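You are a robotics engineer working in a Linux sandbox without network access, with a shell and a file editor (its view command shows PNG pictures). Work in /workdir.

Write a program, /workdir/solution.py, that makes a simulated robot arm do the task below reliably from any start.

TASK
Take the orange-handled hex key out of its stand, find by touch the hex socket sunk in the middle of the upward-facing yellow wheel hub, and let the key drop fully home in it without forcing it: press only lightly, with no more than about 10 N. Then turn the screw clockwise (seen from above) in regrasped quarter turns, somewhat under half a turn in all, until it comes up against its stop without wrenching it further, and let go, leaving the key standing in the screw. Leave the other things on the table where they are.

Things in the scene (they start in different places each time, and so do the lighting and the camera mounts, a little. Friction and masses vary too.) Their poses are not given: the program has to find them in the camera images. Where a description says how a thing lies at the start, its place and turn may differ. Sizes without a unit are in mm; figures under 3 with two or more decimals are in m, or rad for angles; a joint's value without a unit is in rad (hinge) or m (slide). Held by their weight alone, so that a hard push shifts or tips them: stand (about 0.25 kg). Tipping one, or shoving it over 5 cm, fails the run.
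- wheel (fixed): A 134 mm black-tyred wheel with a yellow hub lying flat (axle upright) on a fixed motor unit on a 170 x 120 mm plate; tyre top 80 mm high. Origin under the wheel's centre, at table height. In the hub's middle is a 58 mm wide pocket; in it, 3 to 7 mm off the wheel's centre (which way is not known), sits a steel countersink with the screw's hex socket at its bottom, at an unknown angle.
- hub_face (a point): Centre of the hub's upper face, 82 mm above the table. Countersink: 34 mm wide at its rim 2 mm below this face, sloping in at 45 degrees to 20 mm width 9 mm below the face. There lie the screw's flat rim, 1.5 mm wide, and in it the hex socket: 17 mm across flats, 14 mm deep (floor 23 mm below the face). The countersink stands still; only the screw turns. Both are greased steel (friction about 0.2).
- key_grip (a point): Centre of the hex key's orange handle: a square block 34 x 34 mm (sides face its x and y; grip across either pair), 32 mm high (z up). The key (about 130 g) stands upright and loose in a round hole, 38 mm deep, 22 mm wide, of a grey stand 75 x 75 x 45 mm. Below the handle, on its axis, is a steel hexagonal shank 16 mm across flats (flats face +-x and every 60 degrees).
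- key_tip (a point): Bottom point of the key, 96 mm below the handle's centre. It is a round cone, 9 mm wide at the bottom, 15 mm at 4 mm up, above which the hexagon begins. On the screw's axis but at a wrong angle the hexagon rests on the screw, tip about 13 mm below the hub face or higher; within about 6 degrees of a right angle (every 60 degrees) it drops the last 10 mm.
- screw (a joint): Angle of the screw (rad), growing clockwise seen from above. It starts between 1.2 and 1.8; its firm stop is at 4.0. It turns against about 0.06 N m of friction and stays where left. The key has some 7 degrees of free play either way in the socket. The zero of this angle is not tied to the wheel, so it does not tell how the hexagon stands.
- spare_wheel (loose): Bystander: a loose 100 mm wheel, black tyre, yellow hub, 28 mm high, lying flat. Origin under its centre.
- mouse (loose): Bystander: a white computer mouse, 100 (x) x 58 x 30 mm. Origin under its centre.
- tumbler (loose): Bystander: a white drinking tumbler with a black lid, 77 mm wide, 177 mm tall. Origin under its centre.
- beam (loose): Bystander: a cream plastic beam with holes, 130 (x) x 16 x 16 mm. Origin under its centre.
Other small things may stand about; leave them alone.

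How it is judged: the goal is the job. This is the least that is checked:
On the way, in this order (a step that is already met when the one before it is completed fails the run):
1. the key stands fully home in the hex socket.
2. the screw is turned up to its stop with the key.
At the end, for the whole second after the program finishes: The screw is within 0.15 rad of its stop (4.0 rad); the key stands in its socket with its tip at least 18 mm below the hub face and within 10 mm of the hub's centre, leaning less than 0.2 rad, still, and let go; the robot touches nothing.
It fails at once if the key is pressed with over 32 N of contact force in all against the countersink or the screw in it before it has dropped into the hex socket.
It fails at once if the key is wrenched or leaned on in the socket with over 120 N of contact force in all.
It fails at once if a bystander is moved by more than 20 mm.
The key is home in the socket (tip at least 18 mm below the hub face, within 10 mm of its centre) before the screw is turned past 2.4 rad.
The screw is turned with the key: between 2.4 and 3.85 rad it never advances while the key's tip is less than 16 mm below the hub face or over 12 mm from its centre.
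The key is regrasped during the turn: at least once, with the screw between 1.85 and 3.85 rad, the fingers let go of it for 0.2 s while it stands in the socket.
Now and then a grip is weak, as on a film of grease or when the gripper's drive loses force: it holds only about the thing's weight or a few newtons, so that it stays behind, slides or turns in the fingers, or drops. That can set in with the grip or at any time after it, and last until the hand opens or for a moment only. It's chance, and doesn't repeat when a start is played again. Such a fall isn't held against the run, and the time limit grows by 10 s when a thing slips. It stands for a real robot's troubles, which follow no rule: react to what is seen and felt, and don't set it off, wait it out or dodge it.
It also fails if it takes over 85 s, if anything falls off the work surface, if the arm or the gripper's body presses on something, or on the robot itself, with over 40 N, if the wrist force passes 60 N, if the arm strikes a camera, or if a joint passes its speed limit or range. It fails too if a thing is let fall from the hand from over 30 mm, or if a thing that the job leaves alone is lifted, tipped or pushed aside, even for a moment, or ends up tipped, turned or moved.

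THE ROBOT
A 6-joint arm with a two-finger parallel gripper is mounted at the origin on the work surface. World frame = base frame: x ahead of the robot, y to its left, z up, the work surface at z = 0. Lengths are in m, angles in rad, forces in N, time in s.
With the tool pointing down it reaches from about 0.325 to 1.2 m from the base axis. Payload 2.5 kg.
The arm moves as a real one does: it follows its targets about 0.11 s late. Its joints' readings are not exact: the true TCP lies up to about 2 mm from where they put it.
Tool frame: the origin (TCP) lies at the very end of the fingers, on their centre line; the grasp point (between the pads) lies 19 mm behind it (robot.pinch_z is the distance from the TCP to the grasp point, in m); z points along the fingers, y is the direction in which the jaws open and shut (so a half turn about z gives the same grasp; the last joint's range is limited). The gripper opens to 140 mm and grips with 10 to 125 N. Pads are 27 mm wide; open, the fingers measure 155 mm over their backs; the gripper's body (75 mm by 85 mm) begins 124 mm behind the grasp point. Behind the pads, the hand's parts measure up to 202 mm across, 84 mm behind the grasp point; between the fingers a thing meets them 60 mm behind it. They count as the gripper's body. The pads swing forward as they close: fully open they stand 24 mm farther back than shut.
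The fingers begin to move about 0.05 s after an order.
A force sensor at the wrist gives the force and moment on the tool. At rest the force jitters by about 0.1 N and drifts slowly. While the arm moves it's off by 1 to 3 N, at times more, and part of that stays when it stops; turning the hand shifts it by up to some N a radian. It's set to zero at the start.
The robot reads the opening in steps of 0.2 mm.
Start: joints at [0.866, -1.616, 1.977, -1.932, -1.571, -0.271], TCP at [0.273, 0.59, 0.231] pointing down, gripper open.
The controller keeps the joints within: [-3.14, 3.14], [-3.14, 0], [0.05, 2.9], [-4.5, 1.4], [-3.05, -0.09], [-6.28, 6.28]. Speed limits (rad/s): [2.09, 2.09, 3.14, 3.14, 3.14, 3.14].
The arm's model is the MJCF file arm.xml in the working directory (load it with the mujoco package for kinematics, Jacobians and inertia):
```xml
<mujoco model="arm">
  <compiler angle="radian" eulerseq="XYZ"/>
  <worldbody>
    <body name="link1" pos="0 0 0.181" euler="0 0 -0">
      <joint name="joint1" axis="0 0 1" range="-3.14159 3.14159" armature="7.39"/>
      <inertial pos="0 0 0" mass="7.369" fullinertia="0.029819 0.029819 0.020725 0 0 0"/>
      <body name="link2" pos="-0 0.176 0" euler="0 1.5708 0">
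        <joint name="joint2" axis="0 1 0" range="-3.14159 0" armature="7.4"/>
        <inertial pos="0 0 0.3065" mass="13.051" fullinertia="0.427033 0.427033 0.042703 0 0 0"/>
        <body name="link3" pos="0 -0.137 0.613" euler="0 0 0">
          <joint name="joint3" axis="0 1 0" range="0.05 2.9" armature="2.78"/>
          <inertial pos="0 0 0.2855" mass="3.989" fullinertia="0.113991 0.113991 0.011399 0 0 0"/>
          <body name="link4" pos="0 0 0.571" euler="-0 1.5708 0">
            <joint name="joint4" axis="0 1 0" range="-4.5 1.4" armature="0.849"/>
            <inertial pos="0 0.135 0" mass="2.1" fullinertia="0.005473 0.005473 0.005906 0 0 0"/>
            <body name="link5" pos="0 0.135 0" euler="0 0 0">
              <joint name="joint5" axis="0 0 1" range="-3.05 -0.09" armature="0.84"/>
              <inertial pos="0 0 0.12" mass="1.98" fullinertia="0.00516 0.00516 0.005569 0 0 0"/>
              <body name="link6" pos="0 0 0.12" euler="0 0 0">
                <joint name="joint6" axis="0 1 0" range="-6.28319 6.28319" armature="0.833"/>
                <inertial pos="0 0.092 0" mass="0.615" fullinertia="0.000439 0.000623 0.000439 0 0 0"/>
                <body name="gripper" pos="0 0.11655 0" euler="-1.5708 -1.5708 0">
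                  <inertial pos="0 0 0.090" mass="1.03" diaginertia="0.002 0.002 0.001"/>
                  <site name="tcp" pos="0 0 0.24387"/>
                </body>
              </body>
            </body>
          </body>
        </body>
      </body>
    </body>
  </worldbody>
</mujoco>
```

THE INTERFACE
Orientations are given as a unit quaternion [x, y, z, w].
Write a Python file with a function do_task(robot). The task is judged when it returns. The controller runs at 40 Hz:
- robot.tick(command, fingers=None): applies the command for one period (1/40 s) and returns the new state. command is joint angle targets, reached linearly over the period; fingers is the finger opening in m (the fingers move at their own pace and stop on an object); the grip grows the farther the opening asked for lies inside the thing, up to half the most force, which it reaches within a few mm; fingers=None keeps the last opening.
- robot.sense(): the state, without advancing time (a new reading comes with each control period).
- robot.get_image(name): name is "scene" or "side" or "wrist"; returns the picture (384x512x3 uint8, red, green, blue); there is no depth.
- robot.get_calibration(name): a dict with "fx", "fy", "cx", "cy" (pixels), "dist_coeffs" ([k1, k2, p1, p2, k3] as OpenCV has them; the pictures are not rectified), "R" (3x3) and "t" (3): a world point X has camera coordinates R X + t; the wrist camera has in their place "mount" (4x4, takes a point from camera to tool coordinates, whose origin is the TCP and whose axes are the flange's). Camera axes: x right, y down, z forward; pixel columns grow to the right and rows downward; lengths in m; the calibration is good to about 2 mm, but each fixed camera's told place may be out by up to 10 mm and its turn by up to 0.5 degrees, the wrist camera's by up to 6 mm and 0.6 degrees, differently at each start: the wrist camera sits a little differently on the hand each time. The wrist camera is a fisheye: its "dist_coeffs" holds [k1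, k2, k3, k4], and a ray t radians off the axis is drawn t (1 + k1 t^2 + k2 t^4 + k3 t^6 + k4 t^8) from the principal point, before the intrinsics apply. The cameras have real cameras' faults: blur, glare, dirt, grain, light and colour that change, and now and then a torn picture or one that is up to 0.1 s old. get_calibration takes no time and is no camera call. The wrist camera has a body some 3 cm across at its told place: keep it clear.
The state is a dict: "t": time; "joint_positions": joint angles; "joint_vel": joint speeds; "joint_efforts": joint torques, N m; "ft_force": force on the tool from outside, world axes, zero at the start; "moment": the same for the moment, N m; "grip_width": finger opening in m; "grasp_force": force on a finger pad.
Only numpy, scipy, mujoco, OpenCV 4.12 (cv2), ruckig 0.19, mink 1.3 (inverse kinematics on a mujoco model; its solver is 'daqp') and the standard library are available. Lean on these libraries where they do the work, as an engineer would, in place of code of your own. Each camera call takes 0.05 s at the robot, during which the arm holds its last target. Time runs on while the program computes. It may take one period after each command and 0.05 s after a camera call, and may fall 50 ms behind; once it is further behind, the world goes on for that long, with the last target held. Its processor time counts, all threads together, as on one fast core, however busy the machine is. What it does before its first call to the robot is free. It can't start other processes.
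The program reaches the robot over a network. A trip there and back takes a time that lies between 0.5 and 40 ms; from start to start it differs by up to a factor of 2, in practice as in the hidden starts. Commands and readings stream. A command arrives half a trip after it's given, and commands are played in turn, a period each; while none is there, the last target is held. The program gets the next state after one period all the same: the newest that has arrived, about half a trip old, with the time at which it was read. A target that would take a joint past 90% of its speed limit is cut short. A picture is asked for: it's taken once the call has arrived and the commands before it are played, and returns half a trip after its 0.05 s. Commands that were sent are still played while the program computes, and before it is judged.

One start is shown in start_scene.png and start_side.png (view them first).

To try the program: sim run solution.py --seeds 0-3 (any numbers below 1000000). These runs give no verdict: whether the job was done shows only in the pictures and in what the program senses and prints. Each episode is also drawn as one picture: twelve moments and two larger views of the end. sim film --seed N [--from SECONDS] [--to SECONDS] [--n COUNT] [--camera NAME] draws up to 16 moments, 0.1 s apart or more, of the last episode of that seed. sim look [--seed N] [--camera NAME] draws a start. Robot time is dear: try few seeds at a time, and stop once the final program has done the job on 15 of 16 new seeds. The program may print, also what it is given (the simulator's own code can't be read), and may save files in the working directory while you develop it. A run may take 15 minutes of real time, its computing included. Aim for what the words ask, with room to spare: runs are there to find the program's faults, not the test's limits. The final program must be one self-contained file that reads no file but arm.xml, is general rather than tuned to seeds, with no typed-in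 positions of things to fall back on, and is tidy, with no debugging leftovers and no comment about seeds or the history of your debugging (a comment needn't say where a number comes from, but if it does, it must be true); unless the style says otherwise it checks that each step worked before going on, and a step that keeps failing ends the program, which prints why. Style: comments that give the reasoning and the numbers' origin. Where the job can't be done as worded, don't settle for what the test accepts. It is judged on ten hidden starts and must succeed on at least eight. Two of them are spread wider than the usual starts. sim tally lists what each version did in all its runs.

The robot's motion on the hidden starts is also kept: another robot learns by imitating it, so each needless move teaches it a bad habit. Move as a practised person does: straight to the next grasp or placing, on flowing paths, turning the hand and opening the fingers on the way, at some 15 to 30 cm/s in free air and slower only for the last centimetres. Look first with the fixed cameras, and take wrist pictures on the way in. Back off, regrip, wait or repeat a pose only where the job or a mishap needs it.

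View /workdir/start_scene.png

View /workdir/start_side.png

```bash
cd /workdir; ls -la; cat arm.xml | head -5; sim --help; sim run --help; sim look --help; sim film --help; nproc; python -V
```

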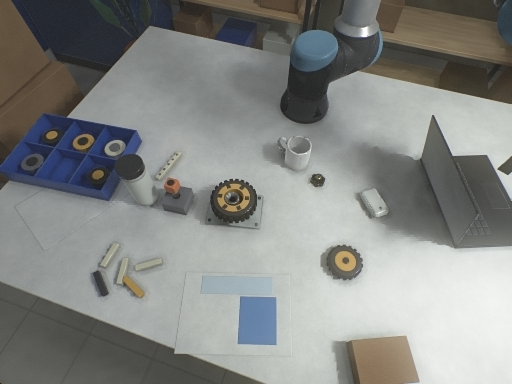

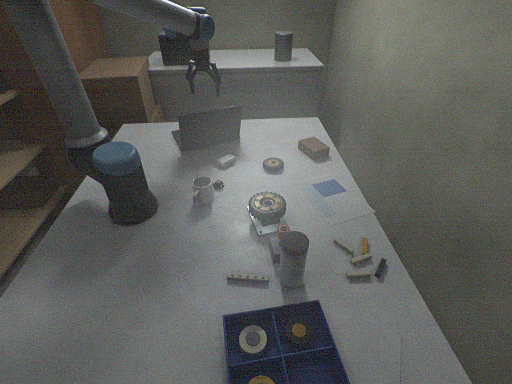

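```text
total 664
drwxr-xr-x  3 agent agent   4096 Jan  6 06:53 .
drwxr-xr-x 23 root  root    4096 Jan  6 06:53 ..
-rw-r--r--  1 agent agent   1916 Jan  1  1970 arm.xml
drwxr-xr-x  2 agent agent   4096 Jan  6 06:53 pics
-rw-r--r--  1 agent agent 242355 Jan  1  1970 start_scene.png
-rw-r--r--  1 agent agent 415967 Jan  1  1970 start_side.png
<mujoco model="arm">
  <compiler angle="radian" eulerseq="XYZ"/>
  <worldbody>
    <body name="link1" pos="0 0 0.181" euler="0 0 -0">
      <joint name="joint1" axis="0 0 1" range="-3.14159 3.14159" armature="7.39"/>
usage: sim [-h] {run,look,film,tally} ...

positional arguments:
  {run,look,film,tally}

options:
  -h, --help            show this help message and exit
usage: sim run [-h] [--seeds SEEDS] [--film] program

positional arguments:
  program

options:
  -h, --help     show this help message and exit
  --seeds SEEDS
  --film
usage: sim look [-h] [--seed SEED] [--camera CAMERA]

options:
  -h, --help       show this help message and exit
  --seed SEED
  --camera CAMERA
usage: sim film [-h] [--seed SEED] [--from START] [--to STOP] [--n N]
                [--camera CAMERA]

options:
  -h, --help       show this help message and exit
  --seed SEED
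  --from START
  --to STOP
  --n N
  --camera CAMERA
4
Python 3.13.15
```

```bash
cd /workdir; for s in 1 2 3 4 5 6; do sim look --seed $s; done; sim look --seed 1 --camera wrist; ls pics; sim tally
```

```text
picture: /workdir/pics/look_1.png
picture: /workdir/pics/look_2.png
picture: /workdir/pics/look_3.png
picture: /workdir/pics/look_4.png
picture: /workdir/pics/look_5.png
picture: /workdir/pics/look_6.png
picture: /workdir/pics/look_7.png
look_1.png
look_2.png
look_3.png
look_4.png
look_5.png
look_6.png
look_7.png
no runs yet
```

```bash
cd /workdir; python -c "
import cv2,numpy as np
ims=[cv2.imread(f'pics/look_{i}.png') for i in range(1,8)]
print([i.shape for i in ims])
"
```

View /workdir/pics/look_1.png

View /workdir/pics/look_7.png

```text
[(384, 512, 3), (384, 512, 3), (384, 512, 3), (384, 512, 3), (384, 512, 3), (384, 512, 3), (384, 512, 3)]
```

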